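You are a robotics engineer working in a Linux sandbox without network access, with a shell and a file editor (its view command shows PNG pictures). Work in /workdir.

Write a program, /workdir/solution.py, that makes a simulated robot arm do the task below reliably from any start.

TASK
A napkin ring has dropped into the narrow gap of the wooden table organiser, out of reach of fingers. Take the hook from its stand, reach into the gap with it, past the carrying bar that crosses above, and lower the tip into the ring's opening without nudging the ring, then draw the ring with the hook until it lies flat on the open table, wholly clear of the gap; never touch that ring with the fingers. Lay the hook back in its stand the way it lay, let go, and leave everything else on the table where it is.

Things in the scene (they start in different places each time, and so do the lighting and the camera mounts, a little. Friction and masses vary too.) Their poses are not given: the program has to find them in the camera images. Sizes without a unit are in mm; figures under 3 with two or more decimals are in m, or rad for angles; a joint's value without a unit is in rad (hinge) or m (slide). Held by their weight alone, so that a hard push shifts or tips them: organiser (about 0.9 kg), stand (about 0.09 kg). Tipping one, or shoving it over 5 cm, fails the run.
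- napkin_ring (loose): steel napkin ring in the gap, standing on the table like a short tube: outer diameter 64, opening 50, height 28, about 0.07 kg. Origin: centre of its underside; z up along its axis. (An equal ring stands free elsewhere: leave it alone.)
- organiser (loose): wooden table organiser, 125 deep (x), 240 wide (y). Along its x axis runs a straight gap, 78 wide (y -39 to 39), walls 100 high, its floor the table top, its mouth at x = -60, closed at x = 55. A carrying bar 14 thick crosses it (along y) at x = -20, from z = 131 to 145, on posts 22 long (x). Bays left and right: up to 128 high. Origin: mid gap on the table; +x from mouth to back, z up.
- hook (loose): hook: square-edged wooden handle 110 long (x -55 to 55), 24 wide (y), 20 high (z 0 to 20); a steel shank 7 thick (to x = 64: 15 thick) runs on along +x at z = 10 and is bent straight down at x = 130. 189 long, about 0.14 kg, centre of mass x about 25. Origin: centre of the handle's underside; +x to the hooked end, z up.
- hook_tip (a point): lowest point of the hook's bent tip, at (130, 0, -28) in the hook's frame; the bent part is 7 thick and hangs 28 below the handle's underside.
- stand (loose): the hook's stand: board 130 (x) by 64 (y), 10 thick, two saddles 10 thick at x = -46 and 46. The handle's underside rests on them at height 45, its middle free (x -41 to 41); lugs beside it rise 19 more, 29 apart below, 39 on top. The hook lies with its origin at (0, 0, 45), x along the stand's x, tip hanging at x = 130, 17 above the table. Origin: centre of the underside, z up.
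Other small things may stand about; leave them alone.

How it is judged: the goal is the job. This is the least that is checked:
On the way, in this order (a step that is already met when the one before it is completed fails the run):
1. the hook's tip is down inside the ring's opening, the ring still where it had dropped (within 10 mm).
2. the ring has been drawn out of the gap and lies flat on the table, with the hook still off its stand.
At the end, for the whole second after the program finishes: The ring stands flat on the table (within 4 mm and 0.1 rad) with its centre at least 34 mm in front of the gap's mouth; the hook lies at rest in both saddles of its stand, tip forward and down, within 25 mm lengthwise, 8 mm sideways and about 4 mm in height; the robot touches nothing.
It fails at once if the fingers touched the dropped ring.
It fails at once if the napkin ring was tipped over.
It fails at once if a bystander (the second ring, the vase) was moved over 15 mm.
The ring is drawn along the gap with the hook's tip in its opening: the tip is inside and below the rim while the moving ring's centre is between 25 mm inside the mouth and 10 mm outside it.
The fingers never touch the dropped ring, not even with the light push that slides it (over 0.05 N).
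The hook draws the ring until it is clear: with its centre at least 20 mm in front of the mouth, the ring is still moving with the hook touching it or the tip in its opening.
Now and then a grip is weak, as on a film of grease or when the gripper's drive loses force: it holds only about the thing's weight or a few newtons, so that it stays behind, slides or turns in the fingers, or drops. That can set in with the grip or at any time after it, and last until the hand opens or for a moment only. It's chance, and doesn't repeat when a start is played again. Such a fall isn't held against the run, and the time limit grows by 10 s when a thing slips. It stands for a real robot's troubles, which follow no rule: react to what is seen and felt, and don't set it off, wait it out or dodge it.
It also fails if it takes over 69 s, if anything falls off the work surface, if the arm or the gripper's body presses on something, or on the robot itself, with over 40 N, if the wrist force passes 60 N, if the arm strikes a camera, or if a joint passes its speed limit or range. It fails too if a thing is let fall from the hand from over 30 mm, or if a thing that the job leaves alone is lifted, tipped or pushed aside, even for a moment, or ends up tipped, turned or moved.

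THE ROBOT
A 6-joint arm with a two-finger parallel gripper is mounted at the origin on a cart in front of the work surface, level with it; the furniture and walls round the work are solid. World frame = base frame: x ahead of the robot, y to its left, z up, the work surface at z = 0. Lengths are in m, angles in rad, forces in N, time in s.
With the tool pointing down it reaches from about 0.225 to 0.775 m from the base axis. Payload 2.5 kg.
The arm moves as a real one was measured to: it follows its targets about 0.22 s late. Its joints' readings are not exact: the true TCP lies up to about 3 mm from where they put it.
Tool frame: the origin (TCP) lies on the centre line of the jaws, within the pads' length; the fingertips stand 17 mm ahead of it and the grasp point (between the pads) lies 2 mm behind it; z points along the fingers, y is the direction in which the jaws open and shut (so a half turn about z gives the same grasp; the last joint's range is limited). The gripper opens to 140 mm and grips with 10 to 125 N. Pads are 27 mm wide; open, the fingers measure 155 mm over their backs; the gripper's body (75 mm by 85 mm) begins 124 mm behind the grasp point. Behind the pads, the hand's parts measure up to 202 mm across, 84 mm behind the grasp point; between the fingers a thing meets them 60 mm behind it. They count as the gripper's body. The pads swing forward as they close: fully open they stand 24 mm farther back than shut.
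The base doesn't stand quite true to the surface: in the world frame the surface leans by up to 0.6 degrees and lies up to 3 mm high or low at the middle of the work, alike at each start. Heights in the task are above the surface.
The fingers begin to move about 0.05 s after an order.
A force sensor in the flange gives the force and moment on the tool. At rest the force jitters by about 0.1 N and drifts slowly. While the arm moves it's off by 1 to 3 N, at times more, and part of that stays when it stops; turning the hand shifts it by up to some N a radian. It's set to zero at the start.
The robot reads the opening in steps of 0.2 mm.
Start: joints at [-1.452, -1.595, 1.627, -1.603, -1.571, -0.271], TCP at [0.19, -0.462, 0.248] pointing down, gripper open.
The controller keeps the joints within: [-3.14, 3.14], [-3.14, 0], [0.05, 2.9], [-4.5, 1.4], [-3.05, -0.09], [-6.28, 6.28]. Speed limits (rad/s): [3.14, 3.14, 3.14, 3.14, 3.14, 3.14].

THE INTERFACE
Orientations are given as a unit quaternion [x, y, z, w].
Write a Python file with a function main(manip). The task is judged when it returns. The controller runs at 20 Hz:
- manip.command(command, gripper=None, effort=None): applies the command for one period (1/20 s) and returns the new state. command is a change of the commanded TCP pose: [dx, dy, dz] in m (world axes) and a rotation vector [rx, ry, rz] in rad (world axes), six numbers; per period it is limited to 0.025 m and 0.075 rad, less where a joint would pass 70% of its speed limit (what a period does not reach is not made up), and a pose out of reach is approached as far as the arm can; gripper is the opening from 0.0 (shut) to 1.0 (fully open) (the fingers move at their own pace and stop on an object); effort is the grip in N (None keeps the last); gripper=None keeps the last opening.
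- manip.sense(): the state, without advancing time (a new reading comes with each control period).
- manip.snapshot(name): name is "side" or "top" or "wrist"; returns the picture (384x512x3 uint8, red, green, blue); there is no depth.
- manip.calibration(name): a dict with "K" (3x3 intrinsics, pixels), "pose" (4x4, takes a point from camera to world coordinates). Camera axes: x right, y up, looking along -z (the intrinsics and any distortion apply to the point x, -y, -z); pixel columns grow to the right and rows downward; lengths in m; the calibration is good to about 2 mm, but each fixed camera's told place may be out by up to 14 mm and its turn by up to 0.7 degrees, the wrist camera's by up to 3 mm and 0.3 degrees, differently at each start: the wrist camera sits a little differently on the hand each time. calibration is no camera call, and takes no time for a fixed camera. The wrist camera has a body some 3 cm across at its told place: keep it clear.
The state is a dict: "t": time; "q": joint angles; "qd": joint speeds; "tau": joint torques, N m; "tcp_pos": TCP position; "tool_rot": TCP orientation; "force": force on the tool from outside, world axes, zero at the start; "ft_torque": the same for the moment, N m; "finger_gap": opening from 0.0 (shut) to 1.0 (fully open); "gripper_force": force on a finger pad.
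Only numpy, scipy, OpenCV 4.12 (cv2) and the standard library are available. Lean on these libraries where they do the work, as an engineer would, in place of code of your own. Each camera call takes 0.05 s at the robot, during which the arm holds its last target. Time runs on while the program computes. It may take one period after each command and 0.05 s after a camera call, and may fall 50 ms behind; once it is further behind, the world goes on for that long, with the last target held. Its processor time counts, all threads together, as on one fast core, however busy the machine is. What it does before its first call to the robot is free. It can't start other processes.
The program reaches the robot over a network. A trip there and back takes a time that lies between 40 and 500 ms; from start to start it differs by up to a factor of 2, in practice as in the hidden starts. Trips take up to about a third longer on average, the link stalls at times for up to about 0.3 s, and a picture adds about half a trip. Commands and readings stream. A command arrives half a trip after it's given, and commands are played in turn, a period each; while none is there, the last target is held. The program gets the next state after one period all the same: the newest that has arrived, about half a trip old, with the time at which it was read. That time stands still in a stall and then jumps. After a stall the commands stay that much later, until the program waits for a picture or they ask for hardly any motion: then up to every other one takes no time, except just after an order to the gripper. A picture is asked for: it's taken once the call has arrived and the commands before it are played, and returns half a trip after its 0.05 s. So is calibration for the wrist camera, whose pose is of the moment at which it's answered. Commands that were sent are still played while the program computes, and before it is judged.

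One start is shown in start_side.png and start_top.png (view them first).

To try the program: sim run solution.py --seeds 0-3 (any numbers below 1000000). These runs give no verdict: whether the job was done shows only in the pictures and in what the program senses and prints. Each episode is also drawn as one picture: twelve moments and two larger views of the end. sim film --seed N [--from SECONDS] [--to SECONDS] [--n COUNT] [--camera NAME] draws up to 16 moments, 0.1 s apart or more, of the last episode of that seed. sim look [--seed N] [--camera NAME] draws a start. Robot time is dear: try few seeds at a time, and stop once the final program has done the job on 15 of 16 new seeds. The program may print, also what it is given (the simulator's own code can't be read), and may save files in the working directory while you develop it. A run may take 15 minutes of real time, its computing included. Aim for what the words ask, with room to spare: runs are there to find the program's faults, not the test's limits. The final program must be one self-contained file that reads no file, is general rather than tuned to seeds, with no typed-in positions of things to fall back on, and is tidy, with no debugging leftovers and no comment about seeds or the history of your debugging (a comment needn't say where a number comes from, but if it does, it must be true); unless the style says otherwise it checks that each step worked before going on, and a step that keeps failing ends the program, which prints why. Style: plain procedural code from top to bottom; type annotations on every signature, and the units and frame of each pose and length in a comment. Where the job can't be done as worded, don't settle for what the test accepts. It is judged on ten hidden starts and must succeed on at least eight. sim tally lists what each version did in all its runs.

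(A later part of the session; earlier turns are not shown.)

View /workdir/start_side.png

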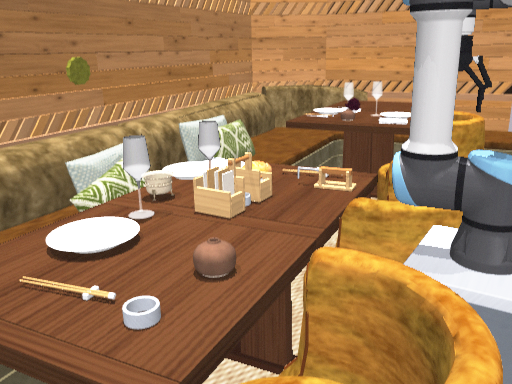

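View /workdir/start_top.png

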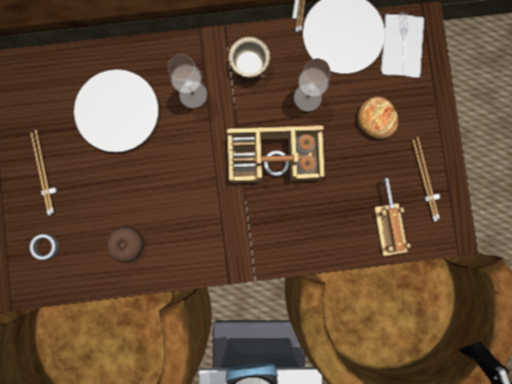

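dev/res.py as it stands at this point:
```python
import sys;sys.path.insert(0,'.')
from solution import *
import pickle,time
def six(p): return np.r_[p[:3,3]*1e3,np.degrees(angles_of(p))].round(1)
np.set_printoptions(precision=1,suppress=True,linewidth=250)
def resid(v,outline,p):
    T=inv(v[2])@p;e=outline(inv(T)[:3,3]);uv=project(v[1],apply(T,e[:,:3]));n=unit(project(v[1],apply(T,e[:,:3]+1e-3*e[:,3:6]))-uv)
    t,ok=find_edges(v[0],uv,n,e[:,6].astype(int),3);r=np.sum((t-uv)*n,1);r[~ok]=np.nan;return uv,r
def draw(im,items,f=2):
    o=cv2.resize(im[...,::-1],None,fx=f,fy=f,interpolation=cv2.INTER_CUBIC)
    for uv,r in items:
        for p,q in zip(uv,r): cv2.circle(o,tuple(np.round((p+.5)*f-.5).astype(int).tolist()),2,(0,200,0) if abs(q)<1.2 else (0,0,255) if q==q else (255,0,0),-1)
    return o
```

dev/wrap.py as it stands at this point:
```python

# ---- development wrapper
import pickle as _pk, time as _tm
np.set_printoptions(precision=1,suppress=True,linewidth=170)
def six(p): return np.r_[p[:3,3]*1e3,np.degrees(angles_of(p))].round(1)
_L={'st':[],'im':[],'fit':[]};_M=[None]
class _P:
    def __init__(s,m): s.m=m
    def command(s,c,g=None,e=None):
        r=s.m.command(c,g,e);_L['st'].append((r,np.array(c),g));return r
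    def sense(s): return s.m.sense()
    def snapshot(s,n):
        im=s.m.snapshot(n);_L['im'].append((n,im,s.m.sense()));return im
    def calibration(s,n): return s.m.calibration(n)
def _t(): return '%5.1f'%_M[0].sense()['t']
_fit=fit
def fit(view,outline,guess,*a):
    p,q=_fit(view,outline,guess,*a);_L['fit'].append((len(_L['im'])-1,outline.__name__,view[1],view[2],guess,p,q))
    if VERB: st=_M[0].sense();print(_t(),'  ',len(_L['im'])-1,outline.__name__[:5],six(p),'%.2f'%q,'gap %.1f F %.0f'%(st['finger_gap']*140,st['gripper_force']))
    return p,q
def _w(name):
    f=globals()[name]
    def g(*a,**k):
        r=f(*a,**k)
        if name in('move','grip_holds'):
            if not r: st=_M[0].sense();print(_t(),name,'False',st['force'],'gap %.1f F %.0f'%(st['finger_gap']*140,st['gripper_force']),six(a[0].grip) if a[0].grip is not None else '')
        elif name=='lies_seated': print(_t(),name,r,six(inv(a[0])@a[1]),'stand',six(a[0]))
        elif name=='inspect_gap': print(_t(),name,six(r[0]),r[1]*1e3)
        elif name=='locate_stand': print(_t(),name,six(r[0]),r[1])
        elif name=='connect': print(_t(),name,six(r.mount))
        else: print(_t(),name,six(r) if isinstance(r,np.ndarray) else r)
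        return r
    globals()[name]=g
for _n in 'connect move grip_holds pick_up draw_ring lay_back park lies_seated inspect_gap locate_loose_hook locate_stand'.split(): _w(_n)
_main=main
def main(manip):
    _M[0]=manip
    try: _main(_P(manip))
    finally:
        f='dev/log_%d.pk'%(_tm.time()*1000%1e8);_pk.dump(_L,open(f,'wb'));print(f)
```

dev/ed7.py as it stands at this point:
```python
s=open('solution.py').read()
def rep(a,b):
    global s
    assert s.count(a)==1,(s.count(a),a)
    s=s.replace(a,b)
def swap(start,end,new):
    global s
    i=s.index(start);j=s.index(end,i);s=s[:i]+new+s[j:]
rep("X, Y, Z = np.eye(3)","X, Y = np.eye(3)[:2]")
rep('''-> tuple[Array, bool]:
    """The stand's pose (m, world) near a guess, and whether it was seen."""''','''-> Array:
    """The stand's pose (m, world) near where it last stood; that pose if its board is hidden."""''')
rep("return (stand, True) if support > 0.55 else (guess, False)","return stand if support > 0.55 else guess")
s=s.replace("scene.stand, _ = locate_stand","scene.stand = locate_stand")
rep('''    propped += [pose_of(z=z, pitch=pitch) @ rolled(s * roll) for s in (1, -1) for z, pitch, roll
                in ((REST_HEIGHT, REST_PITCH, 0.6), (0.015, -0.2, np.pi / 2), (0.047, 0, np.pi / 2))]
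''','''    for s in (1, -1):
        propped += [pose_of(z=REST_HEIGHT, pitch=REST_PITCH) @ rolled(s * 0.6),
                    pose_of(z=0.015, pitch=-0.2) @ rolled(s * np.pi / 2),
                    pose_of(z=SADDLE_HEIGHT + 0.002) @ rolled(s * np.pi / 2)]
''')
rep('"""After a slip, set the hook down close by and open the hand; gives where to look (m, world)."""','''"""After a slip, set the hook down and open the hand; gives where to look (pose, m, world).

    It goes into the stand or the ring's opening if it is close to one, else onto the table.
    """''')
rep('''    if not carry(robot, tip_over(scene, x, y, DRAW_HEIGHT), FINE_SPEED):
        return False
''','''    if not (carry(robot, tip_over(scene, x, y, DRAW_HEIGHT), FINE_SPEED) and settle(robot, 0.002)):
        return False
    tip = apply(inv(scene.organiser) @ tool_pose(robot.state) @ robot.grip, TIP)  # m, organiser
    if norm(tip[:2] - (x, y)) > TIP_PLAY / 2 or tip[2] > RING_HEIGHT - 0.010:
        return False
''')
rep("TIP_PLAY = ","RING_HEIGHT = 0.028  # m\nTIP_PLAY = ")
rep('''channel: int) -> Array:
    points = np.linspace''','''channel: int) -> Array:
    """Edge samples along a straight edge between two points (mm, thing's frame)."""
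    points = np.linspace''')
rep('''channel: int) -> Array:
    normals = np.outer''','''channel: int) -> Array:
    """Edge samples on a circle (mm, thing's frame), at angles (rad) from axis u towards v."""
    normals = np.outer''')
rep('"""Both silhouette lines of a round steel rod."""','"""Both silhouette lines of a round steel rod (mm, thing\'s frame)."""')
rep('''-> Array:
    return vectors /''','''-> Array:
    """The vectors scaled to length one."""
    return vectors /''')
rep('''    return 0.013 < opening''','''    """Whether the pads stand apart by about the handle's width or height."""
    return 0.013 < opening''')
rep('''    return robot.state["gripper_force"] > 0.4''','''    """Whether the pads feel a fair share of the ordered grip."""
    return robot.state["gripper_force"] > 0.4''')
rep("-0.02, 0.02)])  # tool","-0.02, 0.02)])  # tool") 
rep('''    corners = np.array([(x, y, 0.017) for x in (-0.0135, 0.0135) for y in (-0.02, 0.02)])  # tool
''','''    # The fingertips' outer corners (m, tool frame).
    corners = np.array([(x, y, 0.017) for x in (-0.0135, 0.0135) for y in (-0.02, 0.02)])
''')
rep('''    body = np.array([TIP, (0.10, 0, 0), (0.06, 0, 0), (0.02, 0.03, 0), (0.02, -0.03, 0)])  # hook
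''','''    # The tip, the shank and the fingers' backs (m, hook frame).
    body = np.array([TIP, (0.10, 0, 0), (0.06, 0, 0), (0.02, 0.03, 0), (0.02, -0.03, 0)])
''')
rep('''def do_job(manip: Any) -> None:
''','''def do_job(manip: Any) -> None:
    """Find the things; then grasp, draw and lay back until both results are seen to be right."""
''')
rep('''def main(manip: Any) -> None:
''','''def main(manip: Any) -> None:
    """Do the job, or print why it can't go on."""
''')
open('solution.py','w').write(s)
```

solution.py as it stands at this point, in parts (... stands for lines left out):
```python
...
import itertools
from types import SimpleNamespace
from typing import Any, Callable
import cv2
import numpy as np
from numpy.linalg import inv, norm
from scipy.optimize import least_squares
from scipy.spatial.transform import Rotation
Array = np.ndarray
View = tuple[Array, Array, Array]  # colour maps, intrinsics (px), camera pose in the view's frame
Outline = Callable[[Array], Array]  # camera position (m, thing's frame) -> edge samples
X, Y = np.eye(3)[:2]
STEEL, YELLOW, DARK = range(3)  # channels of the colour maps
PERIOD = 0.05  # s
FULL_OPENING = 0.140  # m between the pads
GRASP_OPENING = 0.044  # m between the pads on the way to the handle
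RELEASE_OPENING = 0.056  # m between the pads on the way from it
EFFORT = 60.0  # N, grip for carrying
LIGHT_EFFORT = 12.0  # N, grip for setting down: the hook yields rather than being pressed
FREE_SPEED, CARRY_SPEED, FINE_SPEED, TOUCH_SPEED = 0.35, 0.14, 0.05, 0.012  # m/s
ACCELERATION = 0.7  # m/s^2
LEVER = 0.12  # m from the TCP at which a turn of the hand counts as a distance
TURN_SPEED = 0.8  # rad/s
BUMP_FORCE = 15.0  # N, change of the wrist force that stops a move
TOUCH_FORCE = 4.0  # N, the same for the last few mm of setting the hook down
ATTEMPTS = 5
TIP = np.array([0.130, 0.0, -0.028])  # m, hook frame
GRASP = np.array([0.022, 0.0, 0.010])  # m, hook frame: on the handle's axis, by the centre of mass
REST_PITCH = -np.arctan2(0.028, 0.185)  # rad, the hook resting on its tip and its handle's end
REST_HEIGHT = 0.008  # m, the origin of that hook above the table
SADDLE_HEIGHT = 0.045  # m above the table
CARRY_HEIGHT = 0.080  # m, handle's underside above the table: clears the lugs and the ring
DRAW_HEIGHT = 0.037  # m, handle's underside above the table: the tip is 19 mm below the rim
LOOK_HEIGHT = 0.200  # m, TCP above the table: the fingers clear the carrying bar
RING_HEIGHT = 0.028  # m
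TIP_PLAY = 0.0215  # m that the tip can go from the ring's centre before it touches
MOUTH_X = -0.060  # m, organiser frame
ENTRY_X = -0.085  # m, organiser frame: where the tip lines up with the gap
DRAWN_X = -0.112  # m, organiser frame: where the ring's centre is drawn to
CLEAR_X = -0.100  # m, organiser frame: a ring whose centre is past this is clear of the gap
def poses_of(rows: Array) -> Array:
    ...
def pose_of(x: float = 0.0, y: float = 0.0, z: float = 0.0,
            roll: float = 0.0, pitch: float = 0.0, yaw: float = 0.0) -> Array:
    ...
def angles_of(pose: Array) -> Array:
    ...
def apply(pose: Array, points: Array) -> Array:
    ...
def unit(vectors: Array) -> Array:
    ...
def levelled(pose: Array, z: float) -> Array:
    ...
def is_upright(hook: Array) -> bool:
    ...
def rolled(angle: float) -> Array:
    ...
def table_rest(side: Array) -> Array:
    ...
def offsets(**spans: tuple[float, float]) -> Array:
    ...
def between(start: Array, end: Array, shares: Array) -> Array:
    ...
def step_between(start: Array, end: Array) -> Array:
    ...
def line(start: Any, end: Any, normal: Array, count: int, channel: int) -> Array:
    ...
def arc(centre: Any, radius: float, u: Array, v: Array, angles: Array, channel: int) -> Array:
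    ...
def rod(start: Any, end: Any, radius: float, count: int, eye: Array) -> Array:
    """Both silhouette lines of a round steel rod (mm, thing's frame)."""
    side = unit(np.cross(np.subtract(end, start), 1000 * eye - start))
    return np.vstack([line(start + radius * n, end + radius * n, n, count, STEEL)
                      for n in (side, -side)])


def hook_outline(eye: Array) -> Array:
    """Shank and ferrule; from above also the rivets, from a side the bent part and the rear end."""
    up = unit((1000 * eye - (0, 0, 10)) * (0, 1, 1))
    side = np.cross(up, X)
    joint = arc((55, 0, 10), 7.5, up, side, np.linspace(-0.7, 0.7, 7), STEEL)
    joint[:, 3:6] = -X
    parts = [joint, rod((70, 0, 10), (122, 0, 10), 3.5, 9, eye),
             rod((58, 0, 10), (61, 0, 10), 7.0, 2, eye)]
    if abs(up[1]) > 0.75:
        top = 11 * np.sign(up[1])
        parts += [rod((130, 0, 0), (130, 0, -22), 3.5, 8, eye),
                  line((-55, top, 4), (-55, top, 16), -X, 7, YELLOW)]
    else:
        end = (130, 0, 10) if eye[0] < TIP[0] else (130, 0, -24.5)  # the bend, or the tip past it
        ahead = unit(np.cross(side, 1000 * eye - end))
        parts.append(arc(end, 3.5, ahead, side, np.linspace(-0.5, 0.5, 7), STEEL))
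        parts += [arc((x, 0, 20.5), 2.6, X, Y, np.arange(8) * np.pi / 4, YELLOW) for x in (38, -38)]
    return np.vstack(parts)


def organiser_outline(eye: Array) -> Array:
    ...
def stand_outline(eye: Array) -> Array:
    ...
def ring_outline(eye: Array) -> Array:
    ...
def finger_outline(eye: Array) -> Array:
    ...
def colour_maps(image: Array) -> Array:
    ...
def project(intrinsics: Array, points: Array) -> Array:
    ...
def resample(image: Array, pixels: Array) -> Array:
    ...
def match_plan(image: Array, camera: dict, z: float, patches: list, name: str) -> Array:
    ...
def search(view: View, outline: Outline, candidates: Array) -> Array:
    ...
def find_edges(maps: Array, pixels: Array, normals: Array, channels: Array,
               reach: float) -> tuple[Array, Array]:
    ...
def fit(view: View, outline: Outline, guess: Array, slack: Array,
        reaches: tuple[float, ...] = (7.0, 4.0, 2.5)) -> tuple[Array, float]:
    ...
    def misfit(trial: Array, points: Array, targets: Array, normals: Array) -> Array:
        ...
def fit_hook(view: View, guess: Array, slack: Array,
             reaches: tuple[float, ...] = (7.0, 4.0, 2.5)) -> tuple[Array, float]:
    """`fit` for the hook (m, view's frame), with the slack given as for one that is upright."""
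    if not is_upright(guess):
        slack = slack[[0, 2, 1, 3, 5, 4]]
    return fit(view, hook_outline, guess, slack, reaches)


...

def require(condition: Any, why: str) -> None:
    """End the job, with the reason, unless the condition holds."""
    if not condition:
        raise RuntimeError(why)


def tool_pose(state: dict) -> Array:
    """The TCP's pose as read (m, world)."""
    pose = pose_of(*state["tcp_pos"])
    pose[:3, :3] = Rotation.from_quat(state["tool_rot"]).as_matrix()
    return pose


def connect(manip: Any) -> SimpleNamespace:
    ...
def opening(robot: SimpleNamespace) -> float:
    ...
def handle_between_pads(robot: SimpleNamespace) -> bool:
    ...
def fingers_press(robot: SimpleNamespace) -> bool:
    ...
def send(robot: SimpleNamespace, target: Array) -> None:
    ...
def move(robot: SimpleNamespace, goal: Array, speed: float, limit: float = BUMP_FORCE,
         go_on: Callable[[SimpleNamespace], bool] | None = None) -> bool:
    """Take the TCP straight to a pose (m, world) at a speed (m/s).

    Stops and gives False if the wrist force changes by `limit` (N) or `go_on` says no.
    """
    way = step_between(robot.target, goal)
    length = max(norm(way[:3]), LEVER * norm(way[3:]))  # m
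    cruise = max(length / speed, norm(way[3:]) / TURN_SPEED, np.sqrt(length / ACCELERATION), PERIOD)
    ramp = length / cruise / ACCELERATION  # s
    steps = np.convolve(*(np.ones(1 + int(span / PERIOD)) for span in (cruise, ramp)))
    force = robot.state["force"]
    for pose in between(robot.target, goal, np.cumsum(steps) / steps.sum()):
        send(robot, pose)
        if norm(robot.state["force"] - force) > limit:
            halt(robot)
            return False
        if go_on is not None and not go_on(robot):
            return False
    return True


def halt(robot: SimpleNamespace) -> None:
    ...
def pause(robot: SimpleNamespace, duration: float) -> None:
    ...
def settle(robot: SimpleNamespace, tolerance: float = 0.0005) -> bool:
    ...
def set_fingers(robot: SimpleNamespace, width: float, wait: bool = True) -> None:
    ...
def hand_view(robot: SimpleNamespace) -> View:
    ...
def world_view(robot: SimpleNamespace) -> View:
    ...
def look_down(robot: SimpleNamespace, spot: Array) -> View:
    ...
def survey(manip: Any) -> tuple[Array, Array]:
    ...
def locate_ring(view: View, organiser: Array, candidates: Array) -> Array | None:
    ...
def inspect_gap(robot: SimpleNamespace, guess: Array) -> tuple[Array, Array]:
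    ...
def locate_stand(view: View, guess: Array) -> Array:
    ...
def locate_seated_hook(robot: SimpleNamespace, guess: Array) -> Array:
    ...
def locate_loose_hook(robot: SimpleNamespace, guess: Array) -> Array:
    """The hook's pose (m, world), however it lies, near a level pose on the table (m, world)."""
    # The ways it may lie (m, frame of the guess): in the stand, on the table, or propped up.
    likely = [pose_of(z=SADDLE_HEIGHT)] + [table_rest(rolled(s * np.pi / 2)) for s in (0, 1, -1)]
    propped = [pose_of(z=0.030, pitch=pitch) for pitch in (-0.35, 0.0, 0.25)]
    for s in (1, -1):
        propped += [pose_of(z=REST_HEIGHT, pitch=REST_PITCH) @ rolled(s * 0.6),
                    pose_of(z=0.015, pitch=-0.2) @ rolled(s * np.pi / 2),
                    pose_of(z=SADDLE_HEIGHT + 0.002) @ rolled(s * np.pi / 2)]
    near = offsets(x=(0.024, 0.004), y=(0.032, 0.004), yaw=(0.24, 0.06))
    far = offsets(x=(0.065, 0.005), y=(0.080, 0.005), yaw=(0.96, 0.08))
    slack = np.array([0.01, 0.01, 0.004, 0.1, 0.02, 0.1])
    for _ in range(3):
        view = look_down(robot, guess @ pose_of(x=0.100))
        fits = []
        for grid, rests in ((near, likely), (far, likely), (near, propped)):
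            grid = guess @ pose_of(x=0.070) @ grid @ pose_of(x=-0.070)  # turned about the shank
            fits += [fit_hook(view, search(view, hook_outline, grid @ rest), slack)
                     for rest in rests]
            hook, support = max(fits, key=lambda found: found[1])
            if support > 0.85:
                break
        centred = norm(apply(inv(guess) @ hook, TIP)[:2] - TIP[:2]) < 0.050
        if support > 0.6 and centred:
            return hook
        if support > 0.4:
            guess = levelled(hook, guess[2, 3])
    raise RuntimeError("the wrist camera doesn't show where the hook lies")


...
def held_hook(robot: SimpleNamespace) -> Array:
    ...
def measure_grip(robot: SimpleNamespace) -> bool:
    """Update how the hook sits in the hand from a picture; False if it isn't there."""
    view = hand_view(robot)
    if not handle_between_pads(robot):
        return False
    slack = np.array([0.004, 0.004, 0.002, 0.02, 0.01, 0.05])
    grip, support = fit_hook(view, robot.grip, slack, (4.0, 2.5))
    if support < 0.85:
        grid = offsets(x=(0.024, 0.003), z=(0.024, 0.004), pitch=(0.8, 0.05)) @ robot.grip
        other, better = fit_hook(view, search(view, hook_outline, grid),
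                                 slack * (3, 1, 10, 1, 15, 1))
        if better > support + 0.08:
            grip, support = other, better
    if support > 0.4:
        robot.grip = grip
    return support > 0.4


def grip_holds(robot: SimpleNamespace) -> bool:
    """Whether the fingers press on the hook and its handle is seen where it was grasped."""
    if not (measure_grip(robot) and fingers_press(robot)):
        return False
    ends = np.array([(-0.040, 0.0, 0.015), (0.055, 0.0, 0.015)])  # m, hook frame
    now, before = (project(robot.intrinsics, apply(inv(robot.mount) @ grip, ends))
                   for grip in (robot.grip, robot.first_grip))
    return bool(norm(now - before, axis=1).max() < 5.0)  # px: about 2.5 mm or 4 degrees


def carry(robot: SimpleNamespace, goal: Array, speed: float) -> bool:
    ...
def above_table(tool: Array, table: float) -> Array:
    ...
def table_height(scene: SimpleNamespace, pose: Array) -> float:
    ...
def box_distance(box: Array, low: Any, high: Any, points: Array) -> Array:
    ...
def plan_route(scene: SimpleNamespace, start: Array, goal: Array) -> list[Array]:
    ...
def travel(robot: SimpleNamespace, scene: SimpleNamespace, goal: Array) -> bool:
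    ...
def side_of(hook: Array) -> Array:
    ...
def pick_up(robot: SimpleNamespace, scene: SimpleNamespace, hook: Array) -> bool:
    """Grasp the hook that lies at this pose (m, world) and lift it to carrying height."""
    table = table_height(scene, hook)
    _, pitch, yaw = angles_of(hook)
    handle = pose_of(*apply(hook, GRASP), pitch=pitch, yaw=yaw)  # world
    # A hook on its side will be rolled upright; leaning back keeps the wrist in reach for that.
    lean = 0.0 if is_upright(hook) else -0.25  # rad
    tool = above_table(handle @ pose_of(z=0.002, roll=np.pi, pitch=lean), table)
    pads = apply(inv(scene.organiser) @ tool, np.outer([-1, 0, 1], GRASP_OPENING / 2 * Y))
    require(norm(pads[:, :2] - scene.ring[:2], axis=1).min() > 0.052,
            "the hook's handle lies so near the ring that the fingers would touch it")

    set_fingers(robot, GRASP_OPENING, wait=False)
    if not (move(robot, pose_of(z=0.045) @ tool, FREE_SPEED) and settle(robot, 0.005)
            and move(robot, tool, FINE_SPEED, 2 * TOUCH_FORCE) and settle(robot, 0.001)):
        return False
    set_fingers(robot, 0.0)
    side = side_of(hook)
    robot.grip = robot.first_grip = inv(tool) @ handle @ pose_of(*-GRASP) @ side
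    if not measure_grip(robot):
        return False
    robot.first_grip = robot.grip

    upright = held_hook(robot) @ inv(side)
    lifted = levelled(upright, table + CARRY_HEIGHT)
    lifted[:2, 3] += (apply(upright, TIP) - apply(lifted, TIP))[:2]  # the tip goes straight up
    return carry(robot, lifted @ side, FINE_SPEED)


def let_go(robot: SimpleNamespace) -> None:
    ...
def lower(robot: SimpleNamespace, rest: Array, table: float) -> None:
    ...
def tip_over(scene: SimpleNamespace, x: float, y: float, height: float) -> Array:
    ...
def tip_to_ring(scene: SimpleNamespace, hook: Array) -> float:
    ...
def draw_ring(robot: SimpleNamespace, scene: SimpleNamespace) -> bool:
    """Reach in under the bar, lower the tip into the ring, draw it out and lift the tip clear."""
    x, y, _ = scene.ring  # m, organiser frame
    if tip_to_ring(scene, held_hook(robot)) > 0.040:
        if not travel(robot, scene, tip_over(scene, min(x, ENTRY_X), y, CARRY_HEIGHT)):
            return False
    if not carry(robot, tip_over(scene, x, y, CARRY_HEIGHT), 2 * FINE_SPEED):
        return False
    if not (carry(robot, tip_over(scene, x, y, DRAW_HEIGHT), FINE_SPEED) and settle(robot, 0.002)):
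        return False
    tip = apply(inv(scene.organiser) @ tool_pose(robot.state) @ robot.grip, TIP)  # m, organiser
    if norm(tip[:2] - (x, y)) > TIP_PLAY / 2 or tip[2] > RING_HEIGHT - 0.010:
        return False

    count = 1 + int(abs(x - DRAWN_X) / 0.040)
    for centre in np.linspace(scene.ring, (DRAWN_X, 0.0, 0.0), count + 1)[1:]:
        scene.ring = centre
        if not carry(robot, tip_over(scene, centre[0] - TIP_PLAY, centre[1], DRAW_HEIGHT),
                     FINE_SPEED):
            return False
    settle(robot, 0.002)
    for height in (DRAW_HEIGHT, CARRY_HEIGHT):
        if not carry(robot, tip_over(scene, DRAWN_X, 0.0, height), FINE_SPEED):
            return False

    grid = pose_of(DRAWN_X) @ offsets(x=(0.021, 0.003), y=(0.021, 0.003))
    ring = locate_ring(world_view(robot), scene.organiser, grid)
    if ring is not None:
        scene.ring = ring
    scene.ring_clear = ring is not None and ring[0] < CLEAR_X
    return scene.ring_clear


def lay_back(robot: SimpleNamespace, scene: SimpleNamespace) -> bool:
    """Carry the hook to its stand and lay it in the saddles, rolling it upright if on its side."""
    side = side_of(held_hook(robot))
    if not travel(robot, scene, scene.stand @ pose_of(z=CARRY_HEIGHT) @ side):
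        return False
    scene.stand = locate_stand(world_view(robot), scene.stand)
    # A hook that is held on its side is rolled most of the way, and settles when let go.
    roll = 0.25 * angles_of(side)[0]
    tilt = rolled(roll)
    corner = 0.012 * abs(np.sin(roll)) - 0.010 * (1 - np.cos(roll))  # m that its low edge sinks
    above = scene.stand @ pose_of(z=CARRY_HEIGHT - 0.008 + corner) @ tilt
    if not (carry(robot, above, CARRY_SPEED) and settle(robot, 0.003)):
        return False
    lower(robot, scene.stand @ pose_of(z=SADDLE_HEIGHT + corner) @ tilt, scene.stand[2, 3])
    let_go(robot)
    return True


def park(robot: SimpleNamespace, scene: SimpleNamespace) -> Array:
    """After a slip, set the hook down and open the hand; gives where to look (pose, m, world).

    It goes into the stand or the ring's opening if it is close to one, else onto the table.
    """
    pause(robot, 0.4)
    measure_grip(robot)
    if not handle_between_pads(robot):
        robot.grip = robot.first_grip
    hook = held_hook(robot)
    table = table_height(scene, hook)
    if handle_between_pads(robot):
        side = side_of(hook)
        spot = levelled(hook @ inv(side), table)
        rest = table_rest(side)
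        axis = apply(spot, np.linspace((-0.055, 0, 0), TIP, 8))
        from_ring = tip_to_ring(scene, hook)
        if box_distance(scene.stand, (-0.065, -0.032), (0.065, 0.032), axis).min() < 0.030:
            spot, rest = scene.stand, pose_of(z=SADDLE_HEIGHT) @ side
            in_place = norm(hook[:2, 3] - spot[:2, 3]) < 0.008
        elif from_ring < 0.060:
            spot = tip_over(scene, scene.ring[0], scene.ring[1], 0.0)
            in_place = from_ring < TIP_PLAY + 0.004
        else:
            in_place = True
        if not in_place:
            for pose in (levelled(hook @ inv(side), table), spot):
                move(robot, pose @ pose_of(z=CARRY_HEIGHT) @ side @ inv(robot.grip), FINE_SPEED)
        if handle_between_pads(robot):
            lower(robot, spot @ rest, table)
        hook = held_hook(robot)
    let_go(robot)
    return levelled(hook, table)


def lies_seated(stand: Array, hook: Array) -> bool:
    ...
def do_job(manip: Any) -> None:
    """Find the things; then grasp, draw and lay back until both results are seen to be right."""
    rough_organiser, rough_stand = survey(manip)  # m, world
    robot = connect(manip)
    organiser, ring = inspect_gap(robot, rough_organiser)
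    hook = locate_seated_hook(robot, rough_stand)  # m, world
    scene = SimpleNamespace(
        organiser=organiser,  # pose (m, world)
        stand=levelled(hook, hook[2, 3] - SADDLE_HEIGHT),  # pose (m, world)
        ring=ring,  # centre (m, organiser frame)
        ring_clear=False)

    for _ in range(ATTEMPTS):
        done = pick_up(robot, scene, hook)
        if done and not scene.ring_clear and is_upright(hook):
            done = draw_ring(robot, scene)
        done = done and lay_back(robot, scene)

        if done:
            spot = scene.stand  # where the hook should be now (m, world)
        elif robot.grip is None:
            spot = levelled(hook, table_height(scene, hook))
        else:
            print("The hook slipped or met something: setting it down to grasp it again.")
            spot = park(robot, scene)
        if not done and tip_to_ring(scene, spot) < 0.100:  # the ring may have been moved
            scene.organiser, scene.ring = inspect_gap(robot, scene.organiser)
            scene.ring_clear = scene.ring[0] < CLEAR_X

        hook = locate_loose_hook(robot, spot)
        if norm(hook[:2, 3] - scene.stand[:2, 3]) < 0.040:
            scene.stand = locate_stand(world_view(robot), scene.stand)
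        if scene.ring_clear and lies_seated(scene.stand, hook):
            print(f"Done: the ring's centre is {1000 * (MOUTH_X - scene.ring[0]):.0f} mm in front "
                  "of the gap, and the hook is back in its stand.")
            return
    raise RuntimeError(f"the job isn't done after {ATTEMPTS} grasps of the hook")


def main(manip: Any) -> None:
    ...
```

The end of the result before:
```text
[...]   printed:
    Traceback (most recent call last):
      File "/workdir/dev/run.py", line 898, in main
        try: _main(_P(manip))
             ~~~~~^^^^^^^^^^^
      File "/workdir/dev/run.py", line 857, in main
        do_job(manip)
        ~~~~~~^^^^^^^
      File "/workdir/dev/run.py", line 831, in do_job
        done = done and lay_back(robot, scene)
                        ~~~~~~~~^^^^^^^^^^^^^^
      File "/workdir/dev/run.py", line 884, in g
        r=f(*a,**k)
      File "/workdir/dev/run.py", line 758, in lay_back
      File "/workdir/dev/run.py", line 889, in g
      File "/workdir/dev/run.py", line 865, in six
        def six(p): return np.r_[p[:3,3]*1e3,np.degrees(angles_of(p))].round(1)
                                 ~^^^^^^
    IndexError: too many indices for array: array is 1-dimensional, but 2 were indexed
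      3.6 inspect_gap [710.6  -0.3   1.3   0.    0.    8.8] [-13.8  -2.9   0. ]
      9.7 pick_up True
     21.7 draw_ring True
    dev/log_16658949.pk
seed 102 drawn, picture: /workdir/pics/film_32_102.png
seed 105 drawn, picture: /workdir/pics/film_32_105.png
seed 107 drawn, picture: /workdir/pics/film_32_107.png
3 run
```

```bash
cd /workdir; sed -i "s/six(r\[0\]),r\[1\])$/six(r))/" dev/wrap.py; grep -n locate_stand dev/wrap.py | head -1; cat > dev/t5.py <<'E'
from res import *
import glob
ends = np.array([(-0.040, 0.0, 0.015), (0.055, 0.0, 0.015)])
for f in ['16656548','16662199','16658949','16437728','16386893','16339288','16191480']:
    L=pickle.load(open(f'dev/log_{f}.pk','rb'));seen=set();px=[];q_=[];F=[]
    for i,n,K,cam,g,p,q in L['fit']:
        if n=='hook_outline' and cam[2,3]<0 and i not in seen and q>.4:
            seen.add(i);uv=project(K,apply(inv(cam)@p,ends))
            if np.allclose(g[1,3],0,atol=1e-6) or not px: ref=uv
            px.append(norm(uv-ref,axis=1).max());q_.append(q*100);F.append(L['im'][i][2]['gripper_force'])
    print(f,np.array(px),'\n  sup',np.array(q_).astype(int),'minF',np.array(F).min().round(0))
    print('  stand',[round(q,2) for i,n,K,cam,g,p,q in L['fit'] if n[:5]=='stand'],'ring',[round(q,2) for i,n,K,cam,g,p,q in L['fit'] if n[:4]=='ring'],'org',[round(q,2) for i,n,K,cam,g,p,q in L['fit'] if n[:3] in('org','fin')])
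E
python3 dev/t5.py
```

```text
29:        elif name=='locate_stand': print(_t(),name,six(r))
16656548 [0.  0.4 0.2 0.2 0.4 0.2 0.2 0.3 0.5 0.4 0.5 0.4 0.2 0.2 0.3] 
  sup [94 92 91 91 87 89 87 86 83 82 83 82 91 92 92] minF 60.0
  stand [0.83] ring [0.78, 0.77] org [0.98, 0.98]
16662199 [0.  0.2 0.3 0.2 0.2 0.3 0.4 0.3 0.3 0.3 0.3 0.3 0.3 0.6 0.3 0.5] 
  sup [92 92 93 93 93 91 90 76 89 87 88 88 88 91 93 91] minF 60.0
  stand [0.76] ring [0.83, 0.75] org [0.84, 0.97]
16658949 [0.  0.2 0.2 0.2 0.3 0.3 0.3 0.3 0.3 0.3 0.3 0.3 0.3 0.3 0.3 0.3 0.3 0.5] 
  sup [92 92 92 92 92 92 91 88 75 88 88 87 88 88 91 92 92 91] minF 60.0
  stand [0.81] ring [0.63, 0.76] org [0.92, 0.94]
16437728 [0.  0.2 0.2 0.2 0.1 0.1 0.1 0.3 0.3 0.2 0.2 0.1 0.1 0.1 0.  0.2 0.2 0.2 0.3 0.3 0.4 0.3] 
  sup [93 93 90 91 90 90 90 86 74 87 86 87 88 87 86 83 90 90 91 91 92 93] minF 60.0
  stand [0.76, 0.86] ring [0.67, 0.78, 0.88] org [0.98, 0.96, 0.96]
16386893 [0.  0.1 0.1 0.2 0.3 0.3 0.  0.3 0.4 0.5 0.4 0.3 0.3 0.3 0.3 0.3 0.3 0.3 0.3 0.3] 
  sup [91 92 90 91 87 88 94 88 76 67 88 85 85 86 85 89 91 90 91 92] minF 60.0
  stand [0.8, 0.93] ring [0.87, 0.9, 0.78] org [0.98, 0.96, 0.97]
16339288 [ 0.   0.2  0.2 11.1 11.1 11.1 11.1 11.2  0.   0.1  0.1  0.1  0.1  0.1  0.2  0.1  0.1  0.2  0.1  0.1  0.1  0.1  0.1  0.2] 
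  sup [94 95 93 84 84 84 84 82 94 94 93 93 94 89 72 90 90 90 90 90 93 93 94 94] minF 60.0
  stand [0.57, 0.75, 0.64, 0.74] ring [0.85, 0.72] org [0.98, 0.94]
16191480 [ 0.   0.2  0.   0.1  0.1 11.  11.  11.3 11.4 11.5 12.4  0.   5.   6.3  6.4  0.   0.1  0.   0.   0.1  0.2  0.1  0.   0.1  0.1  0.4  0.4  0.3  0.2  0.2  0.1  0.1  0.1] 
  sup [91 90 90 92 88 79 81 83 84 83 81 92 90 92 91 91 90 91 92 88 89 89 76 88 85 81 81 80 89 89 92 91 91] minF 60.0
  stand [0.62, 0.93, 0.93, 0.78, 0.93] ring [0.83, 0.74] org [0.98, 0.96]
```

```bash
cd /workdir; cat dev/edh.py - > dev/ed8.py <<'E'
rep('''def tool_pose(''','''def setback(robot: SimpleNamespace, why: str) -> bool:
    """Print why a step has to be tried again; gives False, as that step's result."""
    print(f"At {robot.state['t']:.1f} s: {why}.")
    return False


def tool_pose(''')
rep('''    if not handle_between_pads(robot):
        return False
    slack''','''    if not handle_between_pads(robot):
        return setback(robot, "the hook isn't between the fingers")
    slack''')
rep('''    if support > 0.4:
        robot.grip = grip
    return support > 0.4
''','''    if support < 0.4:
        return setback(robot, "the hook can't be seen in the hand")
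    robot.grip = grip
    return True
''')
rep('''    if not (measure_grip(robot) and fingers_press(robot)):
        return False
''','''    if not measure_grip(robot):
        return False
    if not fingers_press(robot):
        return setback(robot, f"the grip is down to {robot.state['gripper_force']:.0f} N")
''')
rep('''    return bool(norm(now - before, axis=1).max() < 5.0)  # px: about 2.5 mm or 4 degrees
''','''    shift = norm(now - before, axis=1).max()  # px
    if shift > 5.0:  # about 2.5 mm or 4 degrees
        return setback(robot, f"the hook has moved in the fingers by {shift:.0f} px")
    return True
''')
rep('''        else:
            return False
    return True


def above_table''','''        else:
            return setback(robot, "the hook's move was stopped twice")
    return True


def above_table''')
rep('''settle(robot, 0.001)):
        return False''','''settle(robot, 0.001)):
        return setback(robot, "the fingers didn't get down to the handle")''')
rep('''    if not (carry(robot, tip_over(scene, x, y, DRAW_HEIGHT), FINE_SPEED) and settle(robot, 0.002)):
        return False
''','''    if not carry(robot, tip_over(scene, x, y, DRAW_HEIGHT), FINE_SPEED):
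        return False
    settle(robot, 0.002)
''')
rep('''RING_HEIGHT - 0.010:
        return False''','''RING_HEIGHT - 0.010:
        return setback(robot, "the tip isn't down in the ring's opening")''')
rep("    return scene.ring_clear\n","    return scene.ring_clear or setback(robot, \"the ring isn't seen clear of the gap\")\n")
rep('''    if not (carry(robot, above, CARRY_SPEED) and settle(robot, 0.003)):
        return False
''','''    if not carry(robot, above, CARRY_SPEED):
        return False
    if not settle(robot, 0.003):
        return setback(robot, "the hand didn't get above the saddles")
''')
rep('''            print("The hook slipped or met something: setting it down to grasp it again.")
''','')
rep('''    pause(robot, 0.4)
    measure_grip(robot)
    if not handle_between_pads(robot):
        robot.grip = robot.first_grip
''','''    pause(robot, 0.4)
    if handle_between_pads(robot):
        measure_grip(robot)
    else:
        robot.grip = robot.first_grip
''')
open('solution.py','w').write(s)
E
python3 dev/ed8.py; awk 'length>100{print FILENAME": "FNR}' solution.py; sim run solution.py --seeds 200-207
```

```text
seed 200: ran (50.77 s, 0.91 s of it while the program computed)
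  peaks (forces smoothed over 0.04 s; joint_speed as a share of its limit): {'wrist_N': 5.35, 'joint_speed': 0.3}
  printed:
    At 13.0 s: the hook has moved in the fingers by 9 px.
    At 21.9 s: the grip is down to 20 N.
    Done: the ring's centre is 50 mm in front of the gap, and the hook is back in its stand.
seed 201: ran (32.17 s, 0.92 s of it while the program computed)
  peaks (forces smoothed over 0.04 s; joint_speed as a share of its limit): {'wrist_N': 4.92, 'joint_speed': 0.24}
  printed:
    Done: the ring's centre is 52 mm in front of the gap, and the hook is back in its stand.
seed 202: ran (33.32 s, 0.69 s of it while the program computed)
  peaks (forces smoothed over 0.04 s; joint_speed as a share of its limit): {'wrist_N': 5.17, 'joint_speed': 0.24}
  printed:
    Done: the ring's centre is 50 mm in front of the gap, and the hook is back in its stand.
seed 203: ran (31.89 s, 0.97 s of it while the program computed)
  peaks (forces smoothed over 0.04 s; joint_speed as a share of its limit): {'wrist_N': 5.34, 'joint_speed': 0.24}
  printed:
    Done: the ring's centre is 51 mm in front of the gap, and the hook is back in its stand.
seed 204: ran (34.63 s, 0.94 s of it while the program computed)
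  peaks (forces smoothed over 0.04 s; joint_speed as a share of its limit): {'wrist_N': 4.9, 'joint_speed': 0.24}
  printed:
    Done: the ring's centre is 52 mm in front of the gap, and the hook is back in its stand.
seed 205: ran (31.87 s, 0.69 s of it while the program computed)
  peaks (forces smoothed over 0.04 s; joint_speed as a share of its limit): {'wrist_N': 5.17, 'joint_speed': 0.23}
  printed:
    Done: the ring's centre is 51 mm in front of the gap, and the hook is back in its stand.
seed 206: ran (31.6 s, 0.56 s of it while the program computed)
  peaks (forces smoothed over 0.04 s; joint_speed as a share of its limit): {'wrist_N': 4.9, 'joint_speed': 0.23}
  printed:
    Done: the ring's centre is 51 mm in front of the gap, and the hook is back in its stand.
seed 207: ran (33.63 s, 0.96 s of it while the program computed)
  peaks (forces smoothed over 0.04 s; joint_speed as a share of its limit): {'wrist_N': 4.64, 'joint_speed': 0.24}
  printed:
    Done: the ring's centre is 50 mm in front of the gap, and the hook is back in its stand.
seed 200 drawn, picture: /workdir/pics/film_40_200.png
seed 201 drawn, picture: /workdir/pics/film_40_201.png
seed 202 drawn, picture: /workdir/pics/film_40_202.png
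seed 203 drawn, picture: /workdir/pics/film_40_203.png
seed 204 drawn, picture: /workdir/pics/film_40_204.png
seed 205 drawn, picture: /workdir/pics/film_40_205.png
seed 206 drawn, picture: /workdir/pics/film_40_206.png
seed 207 drawn, picture: /workdir/pics/film_40_207.png
8 run
```

```bash
cd /workdir; python3 - <<'E'
import pickle,glob,numpy as np
for f in sorted(glob.glob('dev/log_*.pk')):
    L=pickle.load(open(f,'rb'));st=L['st'];out=[];prev=1
    for i,(s,c,g) in enumerate(st):
        if g is not None:
            if g==0 and prev>0.3 and prev!=1 and s['finger_gap']>0.3 and i+25<len(st): out.append('/'.join('%.0f'%st[i+k][0]['gripper_force'] for k in(8,12,24)))
            prev=g
    print(f[8:16],out)
E
sim run solution.py --seeds 208-215
```

```text
15355306 ['61/61/60']
15417971 ['61/61/60']
15419970 ['61/61/60']
15420429 ['61/6/63']
15456883 ['61/60/60', '61/60/60', '61/60/60', '61/60/60', '61/60/60']
15458901 ['61/61/61']
15473454 ['61/61/60', '61/60/60']
15645223 ['61/60/60', '60/60/60']
15672390 ['61/61/61']
15811526 ['61/61/61', '60/60/60']
15864168 ['61/60/60', '60/60/60']
15954062 ['60/60/60', '0/0/0', '61/60/60', '0/0/0', '37/36/36', '0/0/0']
16038195 ['60/60/60', '0/0/0', '61/60/60']
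16191480 ['60/60/60', '0/0/0', '60/60/60', '60/60/65', '60/60/60']
16263835 ['61/48/47', '0/0/0', '60/60/60', '60/60/60']
16339288 ['60/60/60', '60/60/60', '60/60/60']
16386893 ['60/60/60', '60/60/60']
16437728 ['60/60/60', '60/60/60']
16656548 ['60/60/60']
16658949 ['60/60/60']
16662199 ['60/60/60']
seed 208: ran (30.38 s, 0.35 s of it while the program computed)
  peaks (forces smoothed over 0.04 s; joint_speed as a share of its limit): {'wrist_N': 4.86, 'joint_speed': 0.24}
  printed:
    Done: the ring's centre is 50 mm in front of the gap, and the hook is back in its stand.
seed 209: ran (30.29 s, 0.35 s of it while the program computed)
  peaks (forces smoothed over 0.04 s; joint_speed as a share of its limit): {'wrist_N': 4.9, 'joint_speed': 0.24}
  printed:
    Done: the ring's centre is 50 mm in front of the gap, and the hook is back in its stand.
seed 210: ran (31.37 s, 0.71 s of it while the program computed)
  peaks (forces smoothed over 0.04 s; joint_speed as a share of its limit): {'wrist_N': 4.99, 'joint_speed': 0.24}
  printed:
    Done: the ring's centre is 50 mm in front of the gap, and the hook is back in its stand.
seed 211: ran (30.94 s, 0.76 s of it while the program computed)
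  peaks (forces smoothed over 0.04 s; joint_speed as a share of its limit): {'wrist_N': 4.72, 'joint_speed': 0.23}
  printed:
    Done: the ring's centre is 51 mm in front of the gap, and the hook is back in its stand.
seed 212: ran (33.44 s, 0.73 s of it while the program computed)
  peaks (forces smoothed over 0.04 s; joint_speed as a share of its limit): {'wrist_N': 5.09, 'joint_speed': 0.23}
  printed:
    Done: the ring's centre is 51 mm in front of the gap, and the hook is back in its stand.
seed 213: ran (32.17 s, 1.14 s of it while the program computed)
  peaks (forces smoothed over 0.04 s; joint_speed as a share of its limit): {'wrist_N': 5.56, 'joint_speed': 0.24}
  printed:
    Done: the ring's centre is 50 mm in front of the gap, and the hook is back in its stand.
seed 214: ran (33.67 s, 0.72 s of it while the program computed)
  peaks (forces smoothed over 0.04 s; joint_speed as a share of its limit): {'wrist_N': 5.52, 'joint_speed': 0.28}
  printed:
    Done: the ring's centre is 50 mm in front of the gap, and the hook is back in its stand.
seed 215: ran (29.38 s, 0.83 s of it while the program computed)
  peaks (forces smoothed over 0.04 s; joint_speed as a share of its limit): {'wrist_N': 5.65, 'joint_speed': 0.23}
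  printed:
    Done: the ring's centre is 50 mm in front of the gap, and the hook is back in its stand.
seed 208 drawn, picture: /workdir/pics/film_48_208.png
seed 209 drawn, picture: /workdir/pics/film_48_209.png
seed 210 drawn, picture: /workdir/pics/film_48_210.png
seed 211 drawn, picture: /workdir/pics/film_48_211.png
seed 212 drawn, picture: /workdir/pics/film_48_212.png
seed 213 drawn, picture: /workdir/pics/film_48_213.png
seed 214 drawn, picture: /workdir/pics/film_48_214.png
seed 215 drawn, picture: /workdir/pics/film_48_215.png
8 run
```

```bash
cd /workdir; python3 -c "
import cv2,glob,numpy as np
fs=sorted(glob.glob('pics/film_4[08]_2*.png'),key=lambda f:f[-7:]);t=[]
for f in fs:
    im=cv2.imread(f);a=cv2.resize(im[700:1050,600:1200],(480,280));b=cv2.resize(im[720:1020,220:380],(149,280));o=np.hstack([b,a]);cv2.putText(o,f[-7:-4],(155,22),0,.8,(0,255,255),2);t.append(o)
t+=[t[0]*0]*2
cv2.imwrite('dev/m.png',np.vstack([np.hstack(t[i:i+3]) for i in range(0,18,3)]))"; sim film --seed 213 --from 12.5 --to 21.5 --n 16 --camera wrist; sim tally | tail -30; grep -n -i -E "seed|debug|open\(" solution.py
```

View /workdir/dev/m.png

```text
picture: /workdir/pics/part_4_213.png
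versions 1-6: 12 runs
version 7, dev/run.py: 1 runs, on seeds 7; peak wrist force 8 N, highest fall 16 mm, largest shift of a thing to be left alone 0 mm
version 8, dev/run.py: 1 runs, on seeds 5; peak wrist force 6 N, highest fall 42 mm, largest shift of a thing to be left alone 0 mm
version 9, dev/run.py: 1 runs, on seeds 8; peak wrist force 11 N, highest fall 12 mm, largest shift of a thing to be left alone 0 mm
version 10, dev/run.py: 1 runs, on seeds 8; peak wrist force 60 N, highest fall 12 mm, largest shift of a thing to be left alone 0 mm
version 11, dev/run.py: 1 runs, on seeds 8; peak wrist force 7 N, highest fall 12 mm, largest shift of a thing to be left alone 0 mm
version 12, dev/run.py: 1 runs, on seeds 8; peak wrist force 6 N, highest fall 17 mm, largest shift of a thing to be left alone 0 mm
version 13, dev/run.py: 1 runs, on seeds 9; peak wrist force 5 N, highest fall 42 mm, largest shift of a thing to be left alone 0 mm
version 14, dev/run.py: 1 runs, on seeds 10; peak wrist force 5 N, highest fall 44 mm, largest shift of a thing to be left alone 0 mm
version 15, dev/run.py: 1 runs, on seeds 11; peak wrist force 6 N, highest fall 46 mm, largest shift of a thing to be left alone 0 mm
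version 16, solution.py: 8 runs, on seeds 100-107; peak wrist force 29 N, highest fall 0 mm, largest shift of a thing to be left alone 0 mm
version 17, dev/run.py: 3 runs, on seeds 102,105,107; peak wrist force 5 N, highest fall 0 mm, largest shift of a thing to be left alone 0 mm
version 18, solution.py as it stands: 16 runs, on seeds 200-215; peak wrist force 6 N, highest fall 0 mm, largest shift of a thing to be left alone 0 mm
```

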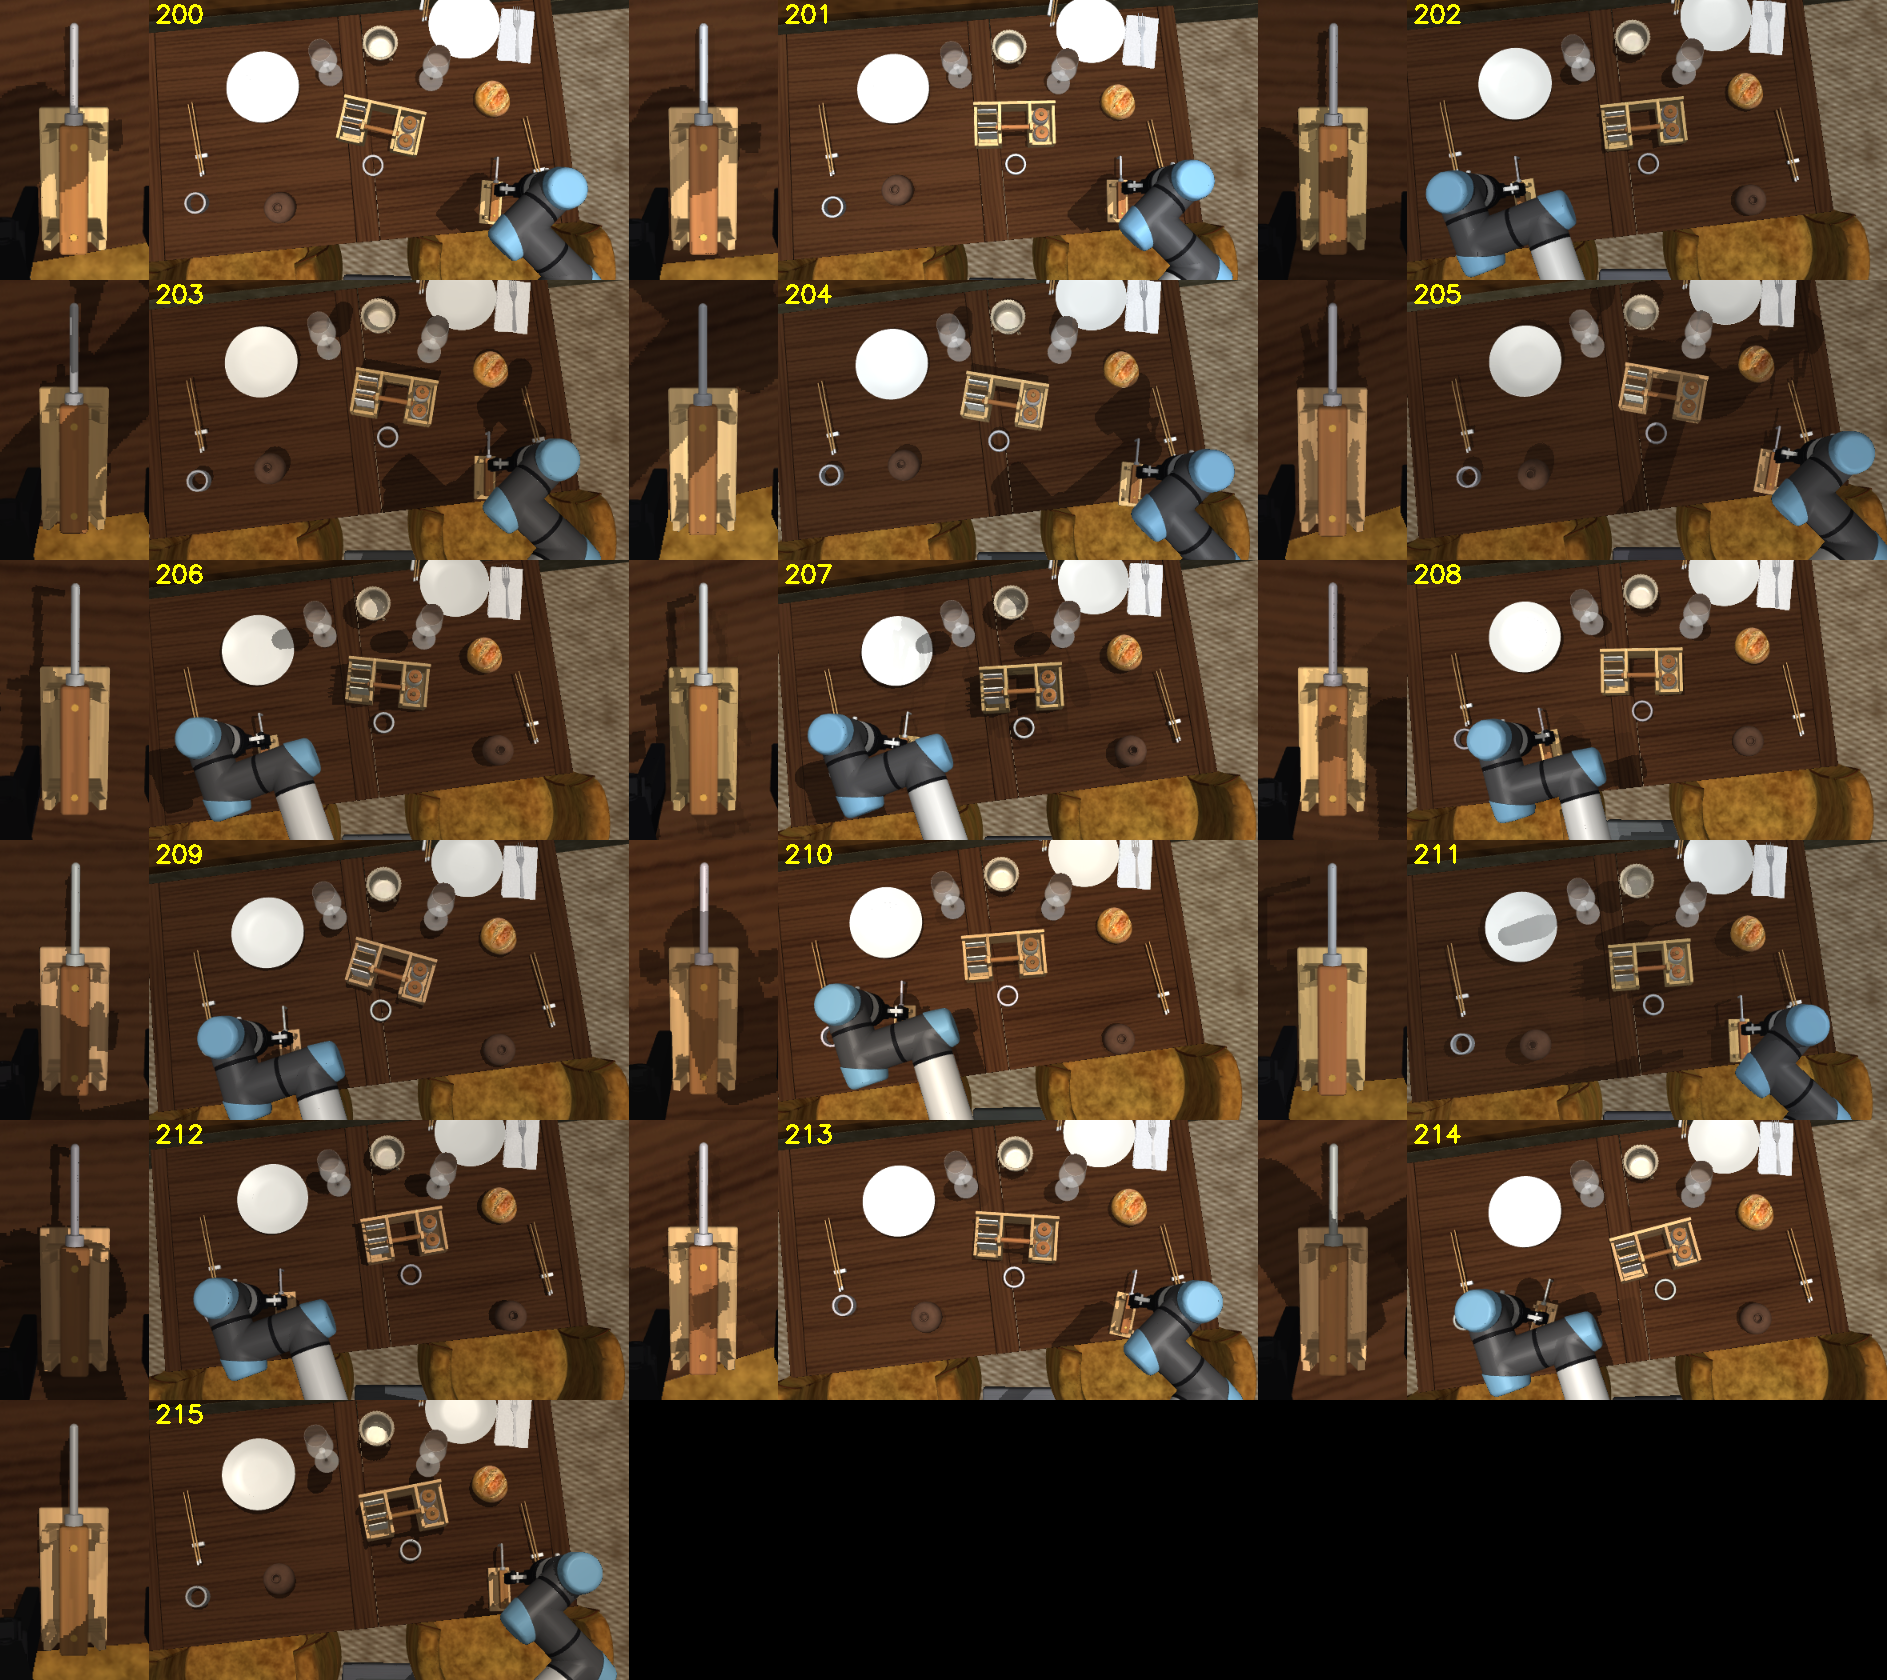

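View /workdir/pics/part_4_213.png

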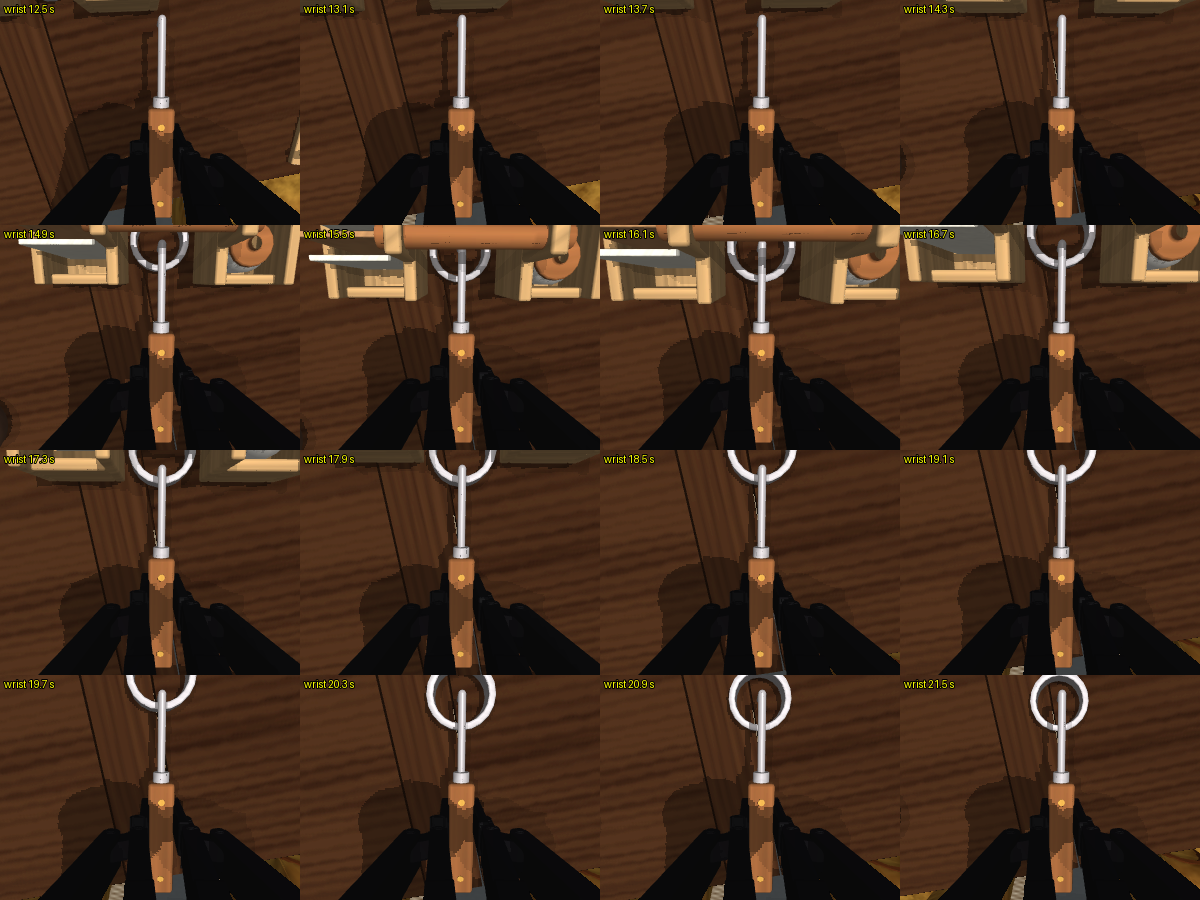

